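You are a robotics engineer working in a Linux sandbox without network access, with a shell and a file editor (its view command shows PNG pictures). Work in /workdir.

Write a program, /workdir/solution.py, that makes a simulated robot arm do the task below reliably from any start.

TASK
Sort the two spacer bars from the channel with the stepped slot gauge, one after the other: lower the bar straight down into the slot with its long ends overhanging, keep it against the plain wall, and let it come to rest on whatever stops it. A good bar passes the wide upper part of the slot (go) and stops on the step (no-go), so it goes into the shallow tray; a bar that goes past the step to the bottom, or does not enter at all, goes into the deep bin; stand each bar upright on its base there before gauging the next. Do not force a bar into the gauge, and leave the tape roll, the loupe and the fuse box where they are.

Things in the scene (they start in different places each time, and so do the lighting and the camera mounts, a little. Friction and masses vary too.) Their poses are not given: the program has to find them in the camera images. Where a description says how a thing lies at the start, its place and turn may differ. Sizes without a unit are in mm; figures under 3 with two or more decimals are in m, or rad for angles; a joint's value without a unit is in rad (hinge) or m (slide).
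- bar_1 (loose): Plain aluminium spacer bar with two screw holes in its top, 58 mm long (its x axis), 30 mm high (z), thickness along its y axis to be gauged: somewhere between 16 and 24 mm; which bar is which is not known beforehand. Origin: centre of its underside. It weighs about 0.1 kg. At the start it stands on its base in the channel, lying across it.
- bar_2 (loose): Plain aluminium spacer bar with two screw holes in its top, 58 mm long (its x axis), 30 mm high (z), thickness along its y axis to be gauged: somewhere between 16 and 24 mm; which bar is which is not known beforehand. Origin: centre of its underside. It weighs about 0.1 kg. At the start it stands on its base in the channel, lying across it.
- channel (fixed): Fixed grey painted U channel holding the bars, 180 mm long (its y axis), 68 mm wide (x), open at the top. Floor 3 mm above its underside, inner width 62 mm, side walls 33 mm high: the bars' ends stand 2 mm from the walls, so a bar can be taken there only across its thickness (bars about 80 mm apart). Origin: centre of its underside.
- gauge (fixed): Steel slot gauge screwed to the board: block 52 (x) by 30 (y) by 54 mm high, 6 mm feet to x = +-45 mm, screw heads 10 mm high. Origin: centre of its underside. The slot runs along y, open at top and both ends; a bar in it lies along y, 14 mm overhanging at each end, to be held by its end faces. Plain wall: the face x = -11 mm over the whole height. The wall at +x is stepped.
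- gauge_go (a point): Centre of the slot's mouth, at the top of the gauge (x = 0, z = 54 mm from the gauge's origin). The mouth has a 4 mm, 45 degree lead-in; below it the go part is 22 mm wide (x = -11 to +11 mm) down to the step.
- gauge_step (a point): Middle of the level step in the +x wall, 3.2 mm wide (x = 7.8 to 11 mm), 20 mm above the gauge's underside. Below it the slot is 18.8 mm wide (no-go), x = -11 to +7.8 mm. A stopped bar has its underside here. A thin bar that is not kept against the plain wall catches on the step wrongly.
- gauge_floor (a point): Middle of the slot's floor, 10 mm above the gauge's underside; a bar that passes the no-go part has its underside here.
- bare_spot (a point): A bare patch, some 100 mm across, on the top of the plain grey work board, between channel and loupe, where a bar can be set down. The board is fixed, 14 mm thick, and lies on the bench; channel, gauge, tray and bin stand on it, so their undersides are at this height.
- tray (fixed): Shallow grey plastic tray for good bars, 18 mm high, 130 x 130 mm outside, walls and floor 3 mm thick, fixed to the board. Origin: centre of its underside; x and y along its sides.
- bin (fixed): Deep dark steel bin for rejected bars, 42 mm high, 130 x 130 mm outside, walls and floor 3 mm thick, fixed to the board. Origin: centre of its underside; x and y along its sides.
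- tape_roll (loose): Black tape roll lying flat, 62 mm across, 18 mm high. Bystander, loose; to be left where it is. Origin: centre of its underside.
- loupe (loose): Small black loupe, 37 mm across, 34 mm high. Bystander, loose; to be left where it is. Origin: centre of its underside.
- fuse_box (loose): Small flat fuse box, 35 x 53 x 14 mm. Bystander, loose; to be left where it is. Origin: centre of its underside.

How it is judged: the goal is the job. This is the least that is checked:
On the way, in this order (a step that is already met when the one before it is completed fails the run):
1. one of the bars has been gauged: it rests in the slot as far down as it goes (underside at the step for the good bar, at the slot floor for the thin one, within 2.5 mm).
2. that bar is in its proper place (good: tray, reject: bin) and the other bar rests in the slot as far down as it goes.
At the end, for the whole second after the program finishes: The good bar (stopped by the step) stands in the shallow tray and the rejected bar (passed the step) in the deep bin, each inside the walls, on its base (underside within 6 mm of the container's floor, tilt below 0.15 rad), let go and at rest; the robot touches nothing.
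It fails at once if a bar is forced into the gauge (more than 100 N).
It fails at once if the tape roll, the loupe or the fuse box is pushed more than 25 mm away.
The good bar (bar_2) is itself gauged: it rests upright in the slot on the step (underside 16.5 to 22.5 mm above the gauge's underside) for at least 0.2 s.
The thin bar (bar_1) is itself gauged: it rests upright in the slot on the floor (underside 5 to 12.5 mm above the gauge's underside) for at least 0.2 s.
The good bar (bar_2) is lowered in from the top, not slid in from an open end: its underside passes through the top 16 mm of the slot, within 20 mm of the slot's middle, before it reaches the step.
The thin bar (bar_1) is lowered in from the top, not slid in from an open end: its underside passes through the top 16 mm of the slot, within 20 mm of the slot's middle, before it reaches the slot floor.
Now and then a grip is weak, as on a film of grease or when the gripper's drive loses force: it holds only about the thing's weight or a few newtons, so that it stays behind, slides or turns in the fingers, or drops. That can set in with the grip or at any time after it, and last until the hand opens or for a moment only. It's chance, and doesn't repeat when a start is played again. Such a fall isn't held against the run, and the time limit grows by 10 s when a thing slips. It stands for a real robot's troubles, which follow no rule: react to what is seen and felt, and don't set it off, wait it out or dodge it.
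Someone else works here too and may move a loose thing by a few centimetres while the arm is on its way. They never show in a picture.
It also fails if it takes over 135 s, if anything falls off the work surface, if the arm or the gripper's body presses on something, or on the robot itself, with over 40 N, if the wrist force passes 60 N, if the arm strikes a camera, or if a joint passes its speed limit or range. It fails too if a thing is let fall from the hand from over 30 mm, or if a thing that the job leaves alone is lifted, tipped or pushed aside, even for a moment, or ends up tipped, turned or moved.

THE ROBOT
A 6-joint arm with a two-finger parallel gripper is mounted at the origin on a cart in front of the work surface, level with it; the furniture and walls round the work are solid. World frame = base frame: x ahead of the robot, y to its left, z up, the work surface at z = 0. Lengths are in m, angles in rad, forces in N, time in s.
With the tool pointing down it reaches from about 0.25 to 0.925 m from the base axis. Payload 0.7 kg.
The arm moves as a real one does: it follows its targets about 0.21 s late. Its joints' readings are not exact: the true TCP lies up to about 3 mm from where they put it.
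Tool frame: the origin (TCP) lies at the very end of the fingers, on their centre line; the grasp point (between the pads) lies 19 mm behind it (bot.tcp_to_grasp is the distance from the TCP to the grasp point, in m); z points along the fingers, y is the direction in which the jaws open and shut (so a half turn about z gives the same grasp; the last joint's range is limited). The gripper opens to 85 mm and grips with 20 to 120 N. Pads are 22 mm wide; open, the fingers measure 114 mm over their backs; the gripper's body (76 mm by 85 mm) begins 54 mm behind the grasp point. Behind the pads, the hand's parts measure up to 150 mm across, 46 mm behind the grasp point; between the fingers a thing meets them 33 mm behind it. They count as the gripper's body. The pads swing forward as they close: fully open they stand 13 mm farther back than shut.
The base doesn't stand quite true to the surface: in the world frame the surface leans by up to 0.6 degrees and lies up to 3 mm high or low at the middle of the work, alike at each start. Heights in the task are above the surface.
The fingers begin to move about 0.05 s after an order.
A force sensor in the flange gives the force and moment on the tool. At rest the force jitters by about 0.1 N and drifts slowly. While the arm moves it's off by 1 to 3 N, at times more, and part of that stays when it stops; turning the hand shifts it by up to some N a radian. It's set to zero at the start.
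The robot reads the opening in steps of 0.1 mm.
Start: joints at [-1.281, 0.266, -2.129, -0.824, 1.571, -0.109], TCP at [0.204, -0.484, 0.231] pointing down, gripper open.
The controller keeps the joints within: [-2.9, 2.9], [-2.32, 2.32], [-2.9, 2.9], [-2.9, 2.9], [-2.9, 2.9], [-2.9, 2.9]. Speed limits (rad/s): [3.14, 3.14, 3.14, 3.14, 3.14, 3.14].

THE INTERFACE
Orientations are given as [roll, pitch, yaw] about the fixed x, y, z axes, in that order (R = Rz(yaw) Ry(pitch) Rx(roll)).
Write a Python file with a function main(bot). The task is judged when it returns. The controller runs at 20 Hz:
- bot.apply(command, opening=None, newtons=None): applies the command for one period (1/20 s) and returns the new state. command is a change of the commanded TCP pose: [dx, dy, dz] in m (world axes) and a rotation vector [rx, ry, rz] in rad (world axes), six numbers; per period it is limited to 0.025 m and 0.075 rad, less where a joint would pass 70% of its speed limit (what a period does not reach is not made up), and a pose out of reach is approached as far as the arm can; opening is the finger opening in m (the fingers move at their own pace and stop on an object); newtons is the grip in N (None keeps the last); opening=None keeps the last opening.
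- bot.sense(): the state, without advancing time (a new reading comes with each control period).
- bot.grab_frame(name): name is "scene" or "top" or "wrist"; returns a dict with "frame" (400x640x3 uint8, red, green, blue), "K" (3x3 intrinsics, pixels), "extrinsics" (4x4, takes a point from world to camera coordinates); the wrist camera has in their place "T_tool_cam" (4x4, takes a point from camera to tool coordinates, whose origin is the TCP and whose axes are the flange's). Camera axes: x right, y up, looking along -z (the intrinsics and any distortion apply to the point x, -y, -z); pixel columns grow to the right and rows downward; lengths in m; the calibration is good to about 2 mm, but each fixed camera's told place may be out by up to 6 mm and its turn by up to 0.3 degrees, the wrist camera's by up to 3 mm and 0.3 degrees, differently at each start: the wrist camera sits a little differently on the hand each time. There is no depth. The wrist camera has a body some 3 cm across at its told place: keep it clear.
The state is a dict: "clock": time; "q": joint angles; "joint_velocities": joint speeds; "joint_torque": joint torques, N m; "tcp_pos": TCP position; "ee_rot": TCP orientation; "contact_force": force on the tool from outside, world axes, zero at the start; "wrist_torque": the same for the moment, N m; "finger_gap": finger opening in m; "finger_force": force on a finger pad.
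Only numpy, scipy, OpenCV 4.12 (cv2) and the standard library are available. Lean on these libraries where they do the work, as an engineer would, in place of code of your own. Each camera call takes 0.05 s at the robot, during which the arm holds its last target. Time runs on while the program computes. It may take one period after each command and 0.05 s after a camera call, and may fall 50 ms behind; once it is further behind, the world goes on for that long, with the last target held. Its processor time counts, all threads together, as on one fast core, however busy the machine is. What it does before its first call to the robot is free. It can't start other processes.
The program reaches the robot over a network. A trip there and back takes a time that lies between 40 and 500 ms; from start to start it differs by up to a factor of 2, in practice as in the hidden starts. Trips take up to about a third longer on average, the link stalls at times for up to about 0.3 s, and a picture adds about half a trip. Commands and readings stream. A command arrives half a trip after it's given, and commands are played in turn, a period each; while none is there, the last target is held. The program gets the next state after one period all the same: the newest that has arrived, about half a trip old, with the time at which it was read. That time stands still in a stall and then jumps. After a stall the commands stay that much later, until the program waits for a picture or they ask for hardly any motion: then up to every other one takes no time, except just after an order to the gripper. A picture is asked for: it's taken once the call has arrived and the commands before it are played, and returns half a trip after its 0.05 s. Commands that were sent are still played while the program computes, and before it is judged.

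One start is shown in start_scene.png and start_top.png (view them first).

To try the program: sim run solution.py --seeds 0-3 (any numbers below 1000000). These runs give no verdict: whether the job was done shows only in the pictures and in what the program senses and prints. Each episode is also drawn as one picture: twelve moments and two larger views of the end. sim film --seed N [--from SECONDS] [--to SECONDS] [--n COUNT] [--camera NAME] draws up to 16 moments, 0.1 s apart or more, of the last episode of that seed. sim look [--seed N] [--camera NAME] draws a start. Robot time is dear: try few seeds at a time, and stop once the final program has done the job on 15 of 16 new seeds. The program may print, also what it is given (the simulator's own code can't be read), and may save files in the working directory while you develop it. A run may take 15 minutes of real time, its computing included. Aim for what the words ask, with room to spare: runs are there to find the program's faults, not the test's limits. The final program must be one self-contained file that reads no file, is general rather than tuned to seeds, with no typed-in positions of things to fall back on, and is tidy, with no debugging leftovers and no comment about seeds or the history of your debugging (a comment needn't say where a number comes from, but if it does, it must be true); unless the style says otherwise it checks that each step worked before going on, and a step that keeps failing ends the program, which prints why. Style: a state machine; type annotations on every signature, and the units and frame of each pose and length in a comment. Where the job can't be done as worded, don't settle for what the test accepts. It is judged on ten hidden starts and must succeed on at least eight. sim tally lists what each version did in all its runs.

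View /workdir/start_scene.png

View /workdir/start_top.png

```bash
cd /workdir; ls -la; sim --help; sim run --help; sim look --help; sim film --help; nproc; python3 -V
```

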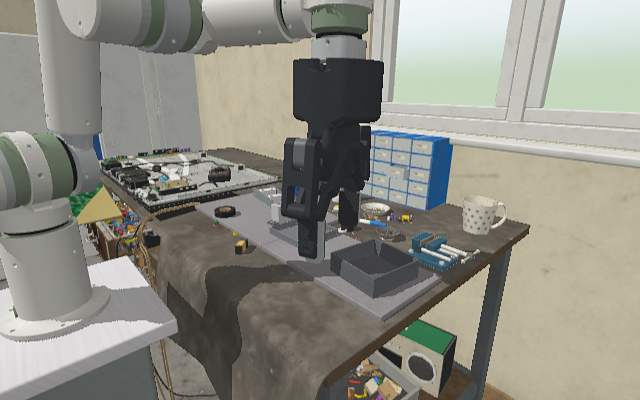

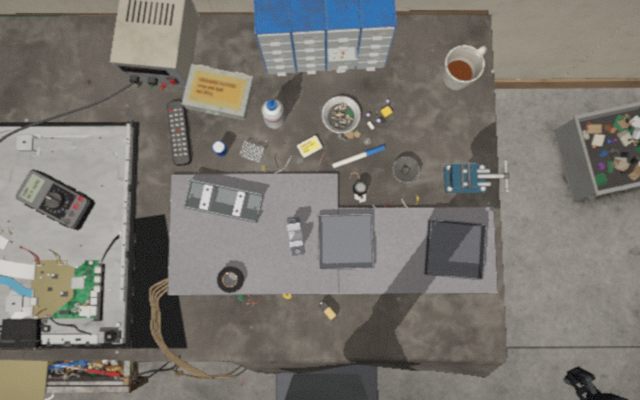

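```text
total 768
drwxr-xr-x  3 agent agent   4096 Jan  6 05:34 .
drwxr-xr-x 23 root  root    4096 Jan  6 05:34 ..
drwxr-xr-x  2 agent agent   4096 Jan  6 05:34 pics
-rw-r--r--  1 agent agent 364651 Jan  1  1970 start_scene.png
-rw-r--r--  1 agent agent 403324 Jan  1  1970 start_top.png
usage: sim [-h] {run,look,film,tally} ...

positional arguments:
  {run,look,film,tally}

options:
  -h, --help            show this help message and exit
usage: sim run [-h] [--seeds SEEDS] [--film] program

positional arguments:
  program

options:
  -h, --help     show this help message and exit
  --seeds SEEDS
  --film
usage: sim look [-h] [--seed SEED] [--camera CAMERA]

options:
  -h, --help       show this help message and exit
  --seed SEED
  --camera CAMERA
usage: sim film [-h] [--seed SEED] [--from START] [--to STOP] [--n N]
                [--camera CAMERA]

options:
  -h, --help       show this help message and exit
  --seed SEED
  --from START
  --to STOP
  --n N
  --camera CAMERA
4
Python 3.13.15
```

```bash
cd /workdir; for s in 1 2 3 4 5 6; do sim look --seed $s --camera top; done; sim look --seed 1 --camera wrist; ls pics; sim tally
```

```text
picture: /workdir/pics/look_1.png
picture: /workdir/pics/look_2.png
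picture: /workdir/pics/look_3.png
picture: /workdir/pics/look_4.png
picture: /workdir/pics/look_5.png
picture: /workdir/pics/look_6.png
picture: /workdir/pics/look_7.png
look_1.png
look_2.png
look_3.png
look_4.png
look_5.png
look_6.png
look_7.png
no runs yet
```

```bash
cd /workdir; python3 -c "
import cv2,numpy as np
I=[cv2.imread(f'pics/look_{i}.png') for i in range(1,8)]
print([i.shape for i in I])
cv2.imwrite('m.png',np.vstack([np.hstack(I[0:2]),np.hstack(I[2:4]),np.hstack(I[4:6])]))"
```

View /workdir/m.png

View /workdir/pics/look_7.png

```text
[(400, 640, 3), (400, 640, 3), (400, 640, 3), (400, 640, 3), (400, 640, 3), (400, 640, 3), (400, 640, 3)]
```

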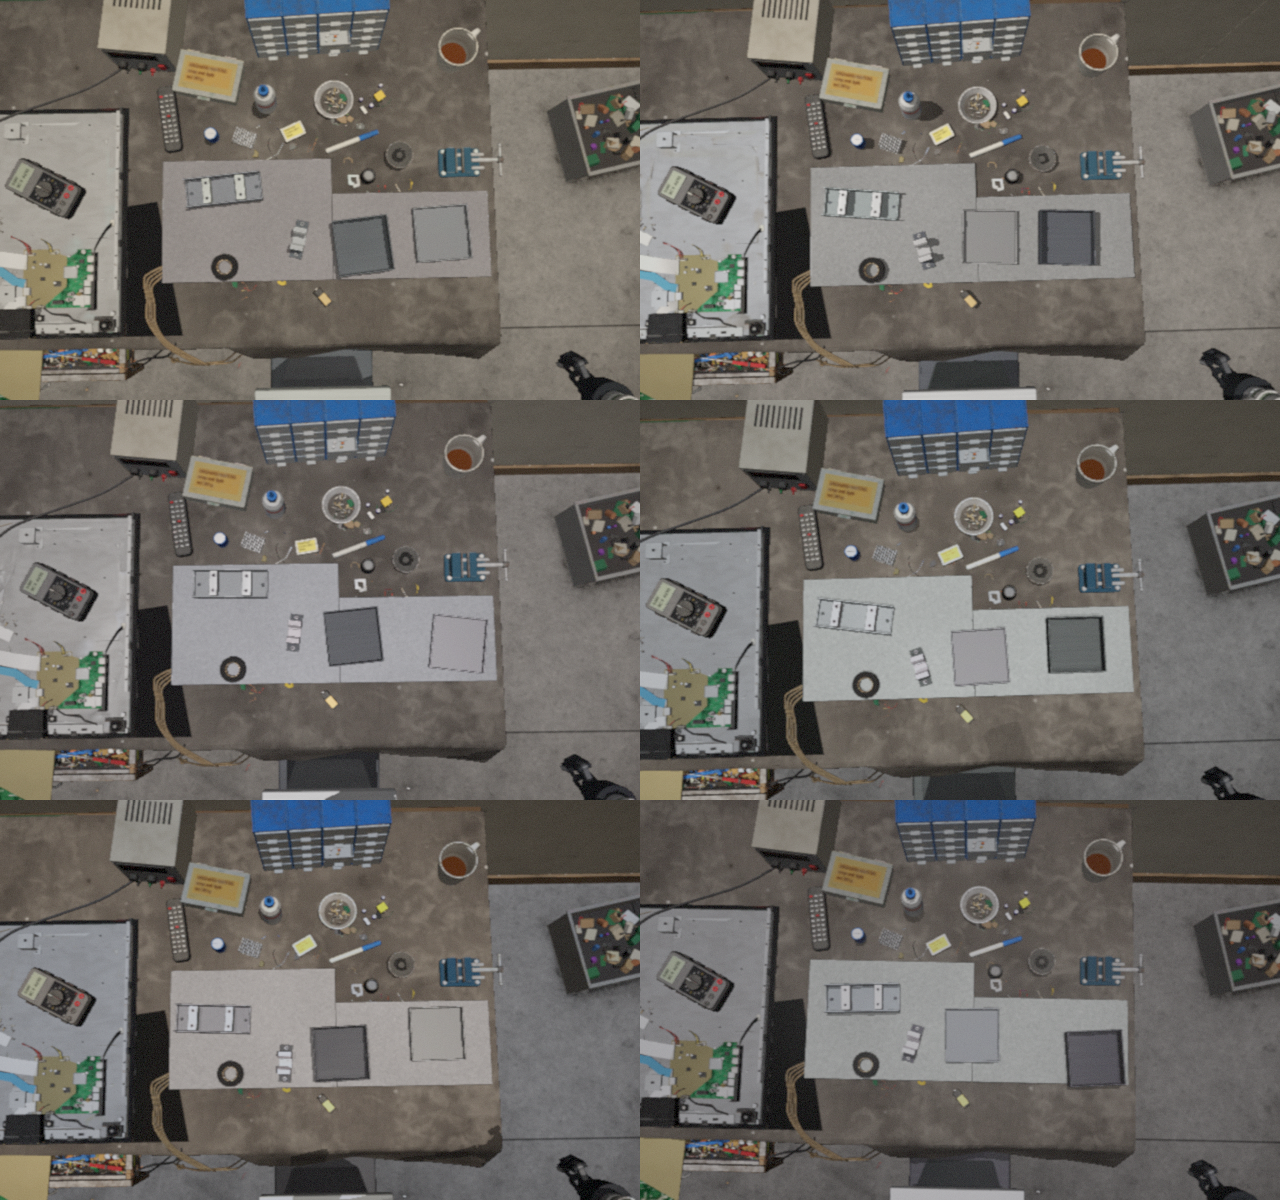

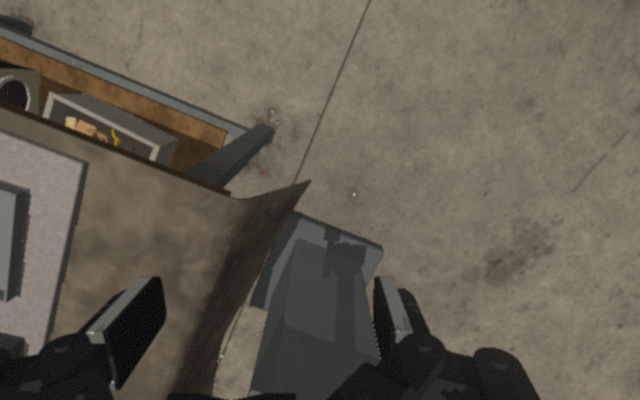

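```bash
cd /workdir; mkdir -p data; cat > probe0.py <<'E'
import numpy as np, pickle
def main(bot):
    np.set_printoptions(precision=4,suppress=True)
    print(bot.sense(), bot.tcp_to_grasp, [a for a in dir(bot) if a[0]!='_'])
    d={}
    for n in ('top','scene','wrist'):
        t=bot.sense()['clock']
        f=bot.grab_frame(n); d[n]=f
        print(n,t,bot.sense()['clock'],{k:v for k,v in f.items() if k!='frame'})
    pickle.dump(d,open('data/p0.pkl','wb'))
E
sim run probe0.py --seeds 1
```

```text
seed 1: ran (2.53 s)
  peaks (forces smoothed over 0.04 s; joint_speed as a share of its limit): {'wrist_N': 0.02, 'joint_speed': 0.0}
  printed:
    {'clock': 0.0, 'q': array([-1.2811,  0.2662, -2.1291, -0.8231,  1.5708, -0.1091]), 'joint_velocities': array([ 0.0001,  0.0001, -0.0005,  0.0006,  0.0006,  0.0006]), 'joint_torque': array([  0.1069, -16.7863,  11.3115,  -2.529 ,   0.0229,   0.0234]), 'tcp_pos': array([ 0.2038, -0.4835,  0.2308]), 'ee_rot': array([-3.1414,  0.0013, -1.172 ]), 'contact_force': array([0., 0., 0.]), 'wrist_torque': array([0.0075, 0.005 , 0.0028]), 'finger_force': 0.0, 'finger_gap': 0.085412} 0.0187 ['IKError', 'apply', 'grab_frame', 'sense', 'tcp_to_grasp']
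    top 0.0 0.2833 {'K': array([[569.7664,   0.    , 323.0895],
           [  0.    , 569.7664, 200.4162],
           [  0.    ,   0.    ,   1.    ]]), 'extrinsics': array([[-0.0192, -0.9997,  0.0117,  0.0083],
           [ 0.9955, -0.018 ,  0.0935, -0.5875],
           [-0.0932,  0.0135,  0.9956, -1.3254],
           [ 0.    ,  0.    ,  0.    ,  1.    ]])}
    scene 0.2833 0.6833 {'K': array([[338.3097,   0.    , 321.5077],
           [  0.    , 338.3097, 197.9418],
           [  0.    ,   0.    ,   1.    ]]), 'extrinsics': array([[ 0.753 , -0.658 ,  0.0003, -0.4653],
           [ 0.2013,  0.2309,  0.9519, -0.1922],
           [-0.6264, -0.7167,  0.3063, -0.6137],
           [ 0.    ,  0.    ,  0.    ,  1.    ]])}
    wrist 0.6833 1.125 {'K': array([[360.4499,   0.    , 322.2788],
           [  0.    , 360.4499, 204.7495],
           [  0.    ,   0.    ,   1.    ]]), 'T_tool_cam': array([[-0.0005,  0.9504,  0.311 ,  0.0787],
           [ 1.    ,  0.0004,  0.0005,  0.0197],
           [ 0.0003,  0.311 , -0.9504, -0.1428],
           [ 0.    ,  0.    ,  0.    ,  1.    ]])}
1 run
```

```bash
cd /workdir; cat > t1.py <<'E'
import pickle,cv2,numpy as np
d=pickle.load(open('data/p0.pkl','rb'))['top']
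K=d['K'];E=d['extrinsics']
xs=np.arange(0.85,0.25,-0.001);ys=np.arange(0.5,-0.5,-0.001)
X,Y=np.meshgrid(xs,ys,indexing='ij')
P=np.stack([X,Y,X*0+0.014,X*0+1],-1)@E.T
u=K[0,0]*P[...,0]/-P[...,2]+K[0,2];v=K[1,1]*-P[...,1]/-P[...,2]+K[1,2]
o=cv2.remap(d['frame'],u.astype('f4'),v.astype('f4'),cv2.INTER_CUBIC)
cv2.imwrite('m.png',cv2.resize(o[...,::-1],None,fx=1.5,fy=1.5))
E
python3 t1.py
```

View /workdir/m.png

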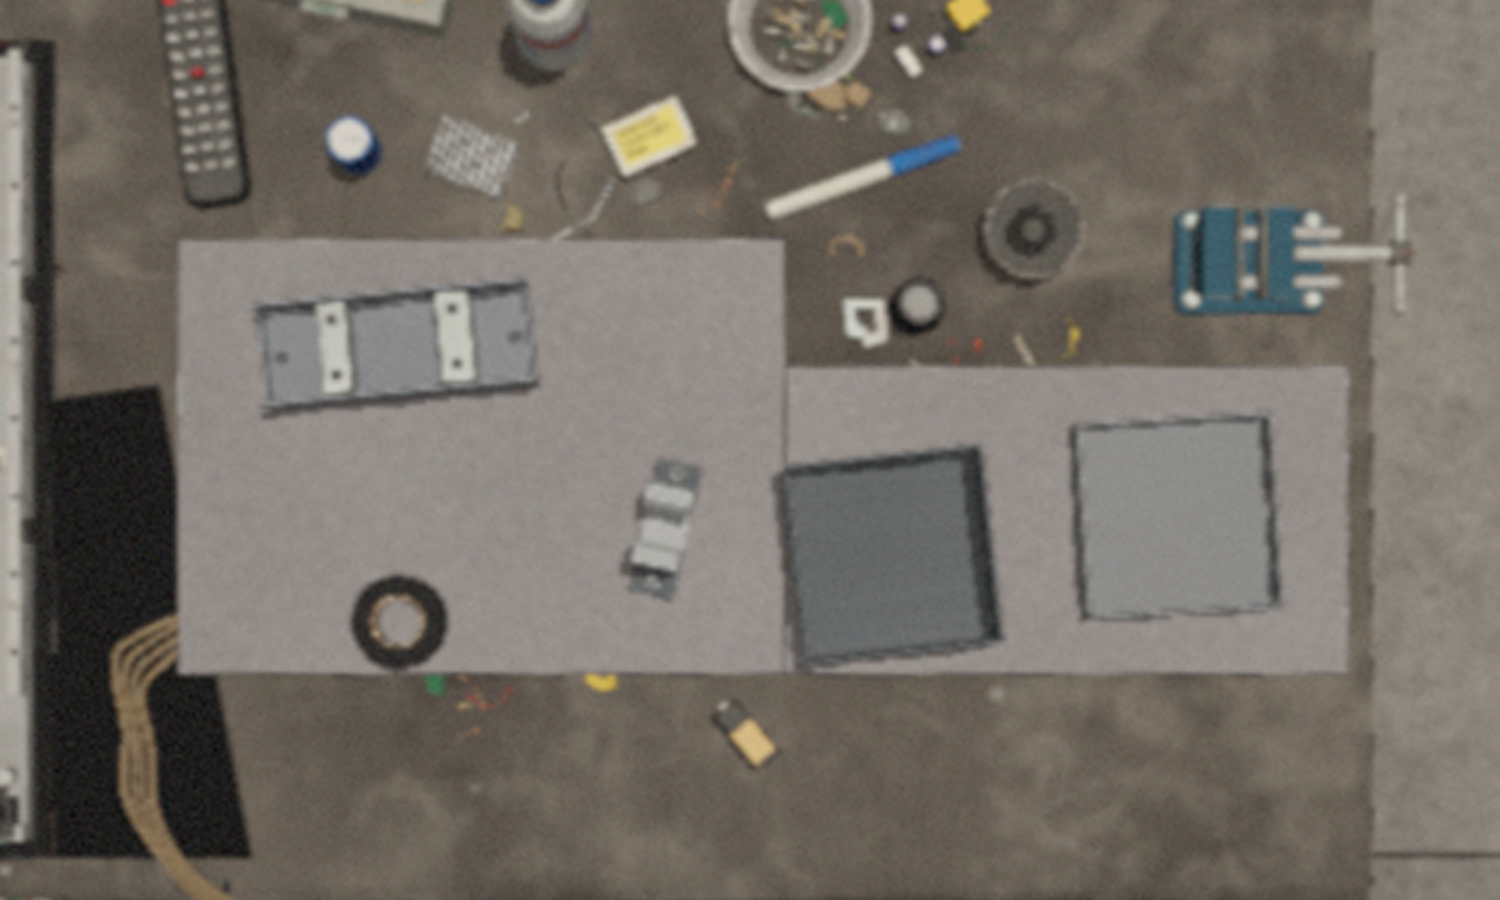

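```bash
cd /workdir; cat > probe1.py <<'E'
import numpy as np, pickle
from scipy.spatial.transform import Rotation as Ro
def down(y): return Ro.from_euler('xyz',[np.pi,0,y])
class A:
    def __init__(s,bot):
        s.b=bot; s.s=bot.sense(); s.p=np.array(s.s['tcp_pos']); s.R=Ro.from_euler('xyz',s.s['ee_rot']); s.log=[]; s.fr=[]
    def step(s,p,R,o=None,n=None):
        s.s=s.b.apply(np.r_[p-s.p,(R*s.R.inv()).as_rotvec()],o,n); s.p=np.array(p,float); s.R=R
        s.log.append((s.p.copy(),dict(s.s)))
    def move(s,p,yaw,v=0.25):
        p=np.array(p,float);p0=s.p.copy();R0=s.R;rv=(down(yaw)*R0.inv()).as_rotvec()
        n=int(max(np.linalg.norm(p-p0)/v*1.5,np.linalg.norm(rv)/1.2*1.5,0.3)*20)+1
        for i in range(1,n+1):
            t=i/n;t=t*t*(3-2*t); s.step(p0+t*(p-p0),Ro.from_rotvec(rv*t)*R0)
    def wait(s,t,o=None,n=None):
        for i in range(int(t*20)): s.step(s.p,s.R,o,n)
    def snap(s,name='wrist'):
        s.wait(0.5); f=s.b.grab_frame(name); f['s']=s.b.sense(); s.fr.append(f)
        print('snap',f['s']['clock'],s.p,f['s']['tcp_pos']-s.p,(Ro.from_euler('xyz',f['s']['ee_rot'])*s.R.inv()).as_rotvec(),f['s']['contact_force'])
def main(bot):
    np.set_printoptions(precision=4,suppress=True)
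    a=A(bot)
    a.move([0.45,-0.2,0.2],0); a.snap()
    a.move([0.48,0.057,0.16],0); a.snap()
    a.move([0.497,0.057,0.09],-0.2); a.snap()
    a.move([0.497,0.057,0.11],1.37); a.snap()
    a.move([0.6,0.235,0.15],0); a.snap()
    a.move([0.625,0.197,0.08],0.09); a.snap()
    a.wait(1.5,0.0,20)
    a.move([0.62,0.06,0.08],0); a.move([0.62,0.06,0.025],0); a.snap()
    for i in range(200):
        a.step(a.p-[0,0,0.00015],a.R)
        if a.s['contact_force'][2]>8:break
    a.wait(1)
    for p,s in a.log[-50:]: print(s['clock'],p[2].round(4),s['tcp_pos'],s['contact_force'])
    a.move([0.62,0.06,0.08],0); a.wait(1.5,0.085); a.snap('top'); a.snap('scene')
    pickle.dump((a.fr,a.log),open('data/p1.pkl','wb'))
E
sim run probe1.py --seeds 1; python3 -c "
import pickle,cv2,numpy as np
fr,log=pickle.load(open('data/p1.pkl','rb'))
I=[f['frame'][...,::-1] for f in fr]
cv2.imwrite('m.png',np.vstack([np.hstack(I[i:i+3]) for i in (0,3,6)]))"
```

View /workdir/m.png

```text
seed 1: ran (27.9 s)
  peaks (forces smoothed over 0.04 s; joint_speed as a share of its limit): {'wrist_N': 30.53, 'joint_speed': 0.43}
  printed:
    snap 3.1 [ 0.45 -0.2   0.2 ] [-0.0001 -0.0004  0.0005] [-0.0002 -0.0013 -0.0004] [1.064  4.9536 0.12  ]
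    snap 5.65 [0.48  0.057 0.16 ] [ 0.     -0.0004  0.0005] [ 0.0002 -0.0013 -0.0004] [1.4113 4.7093 0.0708]
    snap 7.05 [0.497 0.057 0.09 ] [ 0.0006 -0.0003  0.0011] [-0.0004 -0.0027  0.0002] [2.4824 3.8662 0.0353]
    snap 9.95 [0.497 0.057 0.11 ] [-0.0002  0.      0.0002] [0.001  0.0001 0.0004] [-3.4057  8.1325 -0.3258]
    snap 12.6333 [0.6   0.235 0.15 ] [ 0.0001 -0.0004  0.0007] [ 0.0002 -0.0016  0.0001] [1.4881 4.9084 0.9956]
    snap 14.0583 [0.625 0.197 0.08 ] [ 0.0004 -0.      0.0011] [ 0.     -0.0024  0.0002] [ 1.679   5.7085 -0.2663]
    snap 17.7417 [0.62  0.06  0.025] [ 0.0002 -0.0003  0.001 ] [-0.0002 -0.002   0.0001] [1.8069 5.4255 0.0937]
    20.2417 0.0175 [0.6196 0.0598 0.0192] [1.5368 4.4842 0.0104]
    20.2917 0.0173 [0.6196 0.0597 0.019 ] [ 1.6575  4.7305 -0.0915]
    20.325 0.0172 [0.6196 0.0597 0.0189] [1.6548 4.643  0.0739]
    20.375 0.017 [0.6196 0.0597 0.0188] [1.6547 4.4453 0.087 ]
    20.4333 0.0169 [0.6196 0.0598 0.0186] [ 1.7669  4.8213 -0.297 ]
    20.475 0.0167 [0.6196 0.0597 0.0185] [ 1.8209  4.7498 -0.1865]
    20.525 0.0166 [0.6196 0.0597 0.0183] [1.9657 4.7307 0.1141]
    20.575 0.0164 [0.6195 0.0598 0.0181] [1.7559 4.4786 0.0114]
    20.625 0.0163 [0.6195 0.0598 0.018 ] [ 1.7865  4.184  -0.0322]
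    20.6833 0.0161 [0.6195 0.0597 0.0178] [1.783  4.3288 0.5296]
    20.7417 0.016 [0.6198 0.0597 0.0178] [1.6601 4.4212 0.4233]
    20.7917 0.0158 [0.62   0.0597 0.0177] [1.6589 4.617  0.6826]
    20.8417 0.0157 [0.62   0.0597 0.0176] [1.6399 4.2955 0.4508]
    20.8667 0.0155 [0.62   0.0597 0.0175] [1.6877 4.1092 0.2684]
    20.8917 0.0154 [0.62   0.0598 0.0175] [1.4767 4.2452 0.1309]
    20.9417 0.0152 [0.6201 0.0597 0.0173] [1.6521 4.4869 0.0764]
    21.025 0.0151 [0.6201 0.0598 0.0171] [1.7875 4.4524 0.2691]
    21.0833 0.0149 [0.6201 0.0598 0.0169] [1.6288 4.4051 0.2632]
    21.1083 0.0148 [0.6201 0.0597 0.0168] [1.674  4.2952 0.2544]
    21.1333 0.0146 [0.6201 0.0598 0.0168] [1.7169 4.5287 0.272 ]
    21.1833 0.0145 [0.6201 0.0597 0.0166] [1.8445 4.2326 0.004 ]
    21.2833 0.0143 [0.6201 0.0597 0.0163] [2.004  4.5387 0.1442]
    21.3333 0.0142 [0.6201 0.0598 0.0162] [1.857  4.7122 0.3325]
    21.3917 0.014 [0.6201 0.0597 0.016 ] [1.6815 4.5455 0.3145]
    21.4333 0.0139 [0.6201 0.0597 0.0159] [1.6491 4.6669 0.484 ]
    21.4833 0.0137 [0.6201 0.0597 0.0157] [1.7084 4.8038 0.2022]
    21.5333 0.0136 [0.6201 0.0598 0.0156] [1.1536 4.6691 1.5871]
    21.5833 0.0134 [0.6201 0.0597 0.0155] [-1.3767  4.5373  4.5896]
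    21.625 0.0133 [0.6201 0.0597 0.0155] [-2.4206  4.3939  5.3357]
    21.6833 0.0131 [0.6201 0.0597 0.0155] [-4.7306  4.4797  8.5018]
    21.7333 0.0131 [0.6201 0.0597 0.0155] [-6.2784  4.1994 10.0471]
    21.7917 0.0131 [0.6202 0.0598 0.0155] [-8.0664  4.585  11.8114]
    21.825 0.0131 [0.6202 0.0597 0.0155] [-9.2326  4.401  13.144 ]
    21.85 0.0131 [0.6202 0.0597 0.0155] [-10.0436   4.277   13.9468]
    21.9 0.0131 [0.6202 0.0597 0.0155] [-11.5305   4.4178  15.7448]
    21.9583 0.0131 [0.6202 0.0598 0.0155] [-13.5937   4.1177  17.5483]
    22.0417 0.0131 [0.6202 0.0598 0.0155] [-16.0478   4.1825  20.2658]
    22.0833 0.0131 [0.6202 0.0598 0.0155] [-17.1095   4.1685  21.1782]
    22.1333 0.0131 [0.6202 0.0597 0.0155] [-17.653    4.208   21.7692]
    22.1833 0.0131 [0.6202 0.0597 0.0155] [-18.1783   4.1571  22.3949]
    22.225 0.0131 [0.6202 0.0598 0.0155] [-18.2076   3.8332  22.5393]
    22.275 0.0131 [0.6202 0.0598 0.0155] [-18.4013   3.8108  22.7454]
    22.3333 0.0131 [0.6202 0.0597 0.0155] [-18.8189   3.9921  22.7998]
    22.3917 0.0131 [0.6202 0.0598 0.0155] [-18.6979   3.9073  22.7868]
    22.4417 0.0131 [0.6202 0.0597 0.0154] [-18.6714   3.963   22.828 ]
    22.4583 0.0131 [0.6202 0.0598 0.0155] [-18.7591   3.8024  22.8119]
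    22.5 0.0131 [0.6202 0.0597 0.0155] [-18.9486   4.0363  22.8372]
    22.5917 0.0131 [0.6202 0.0598 0.0155] [-18.921    3.9726  22.999 ]
    22.6167 0.0131 [0.6202 0.0597 0.0154] [-18.815    4.099   22.9081]
    22.6583 0.0131 [0.6202 0.0597 0.0155] [-18.8431   4.0231  22.878 ]
    snap 25.5667 [0.62 0.06 0.08] [ 0.0001 -0.0003  0.0005] [-0.0002 -0.0013  0.    ] [ 1.6357  4.9154 -0.2653]
    snap 26.4667 [0.62 0.06 0.08] [ 0.0001 -0.0003  0.0005] [-0.0002 -0.0013  0.    ] [ 1.684   5.0417 -0.4117]
seed 1 drawn, picture: /workdir/pics/film_2_1.png
1 run
```

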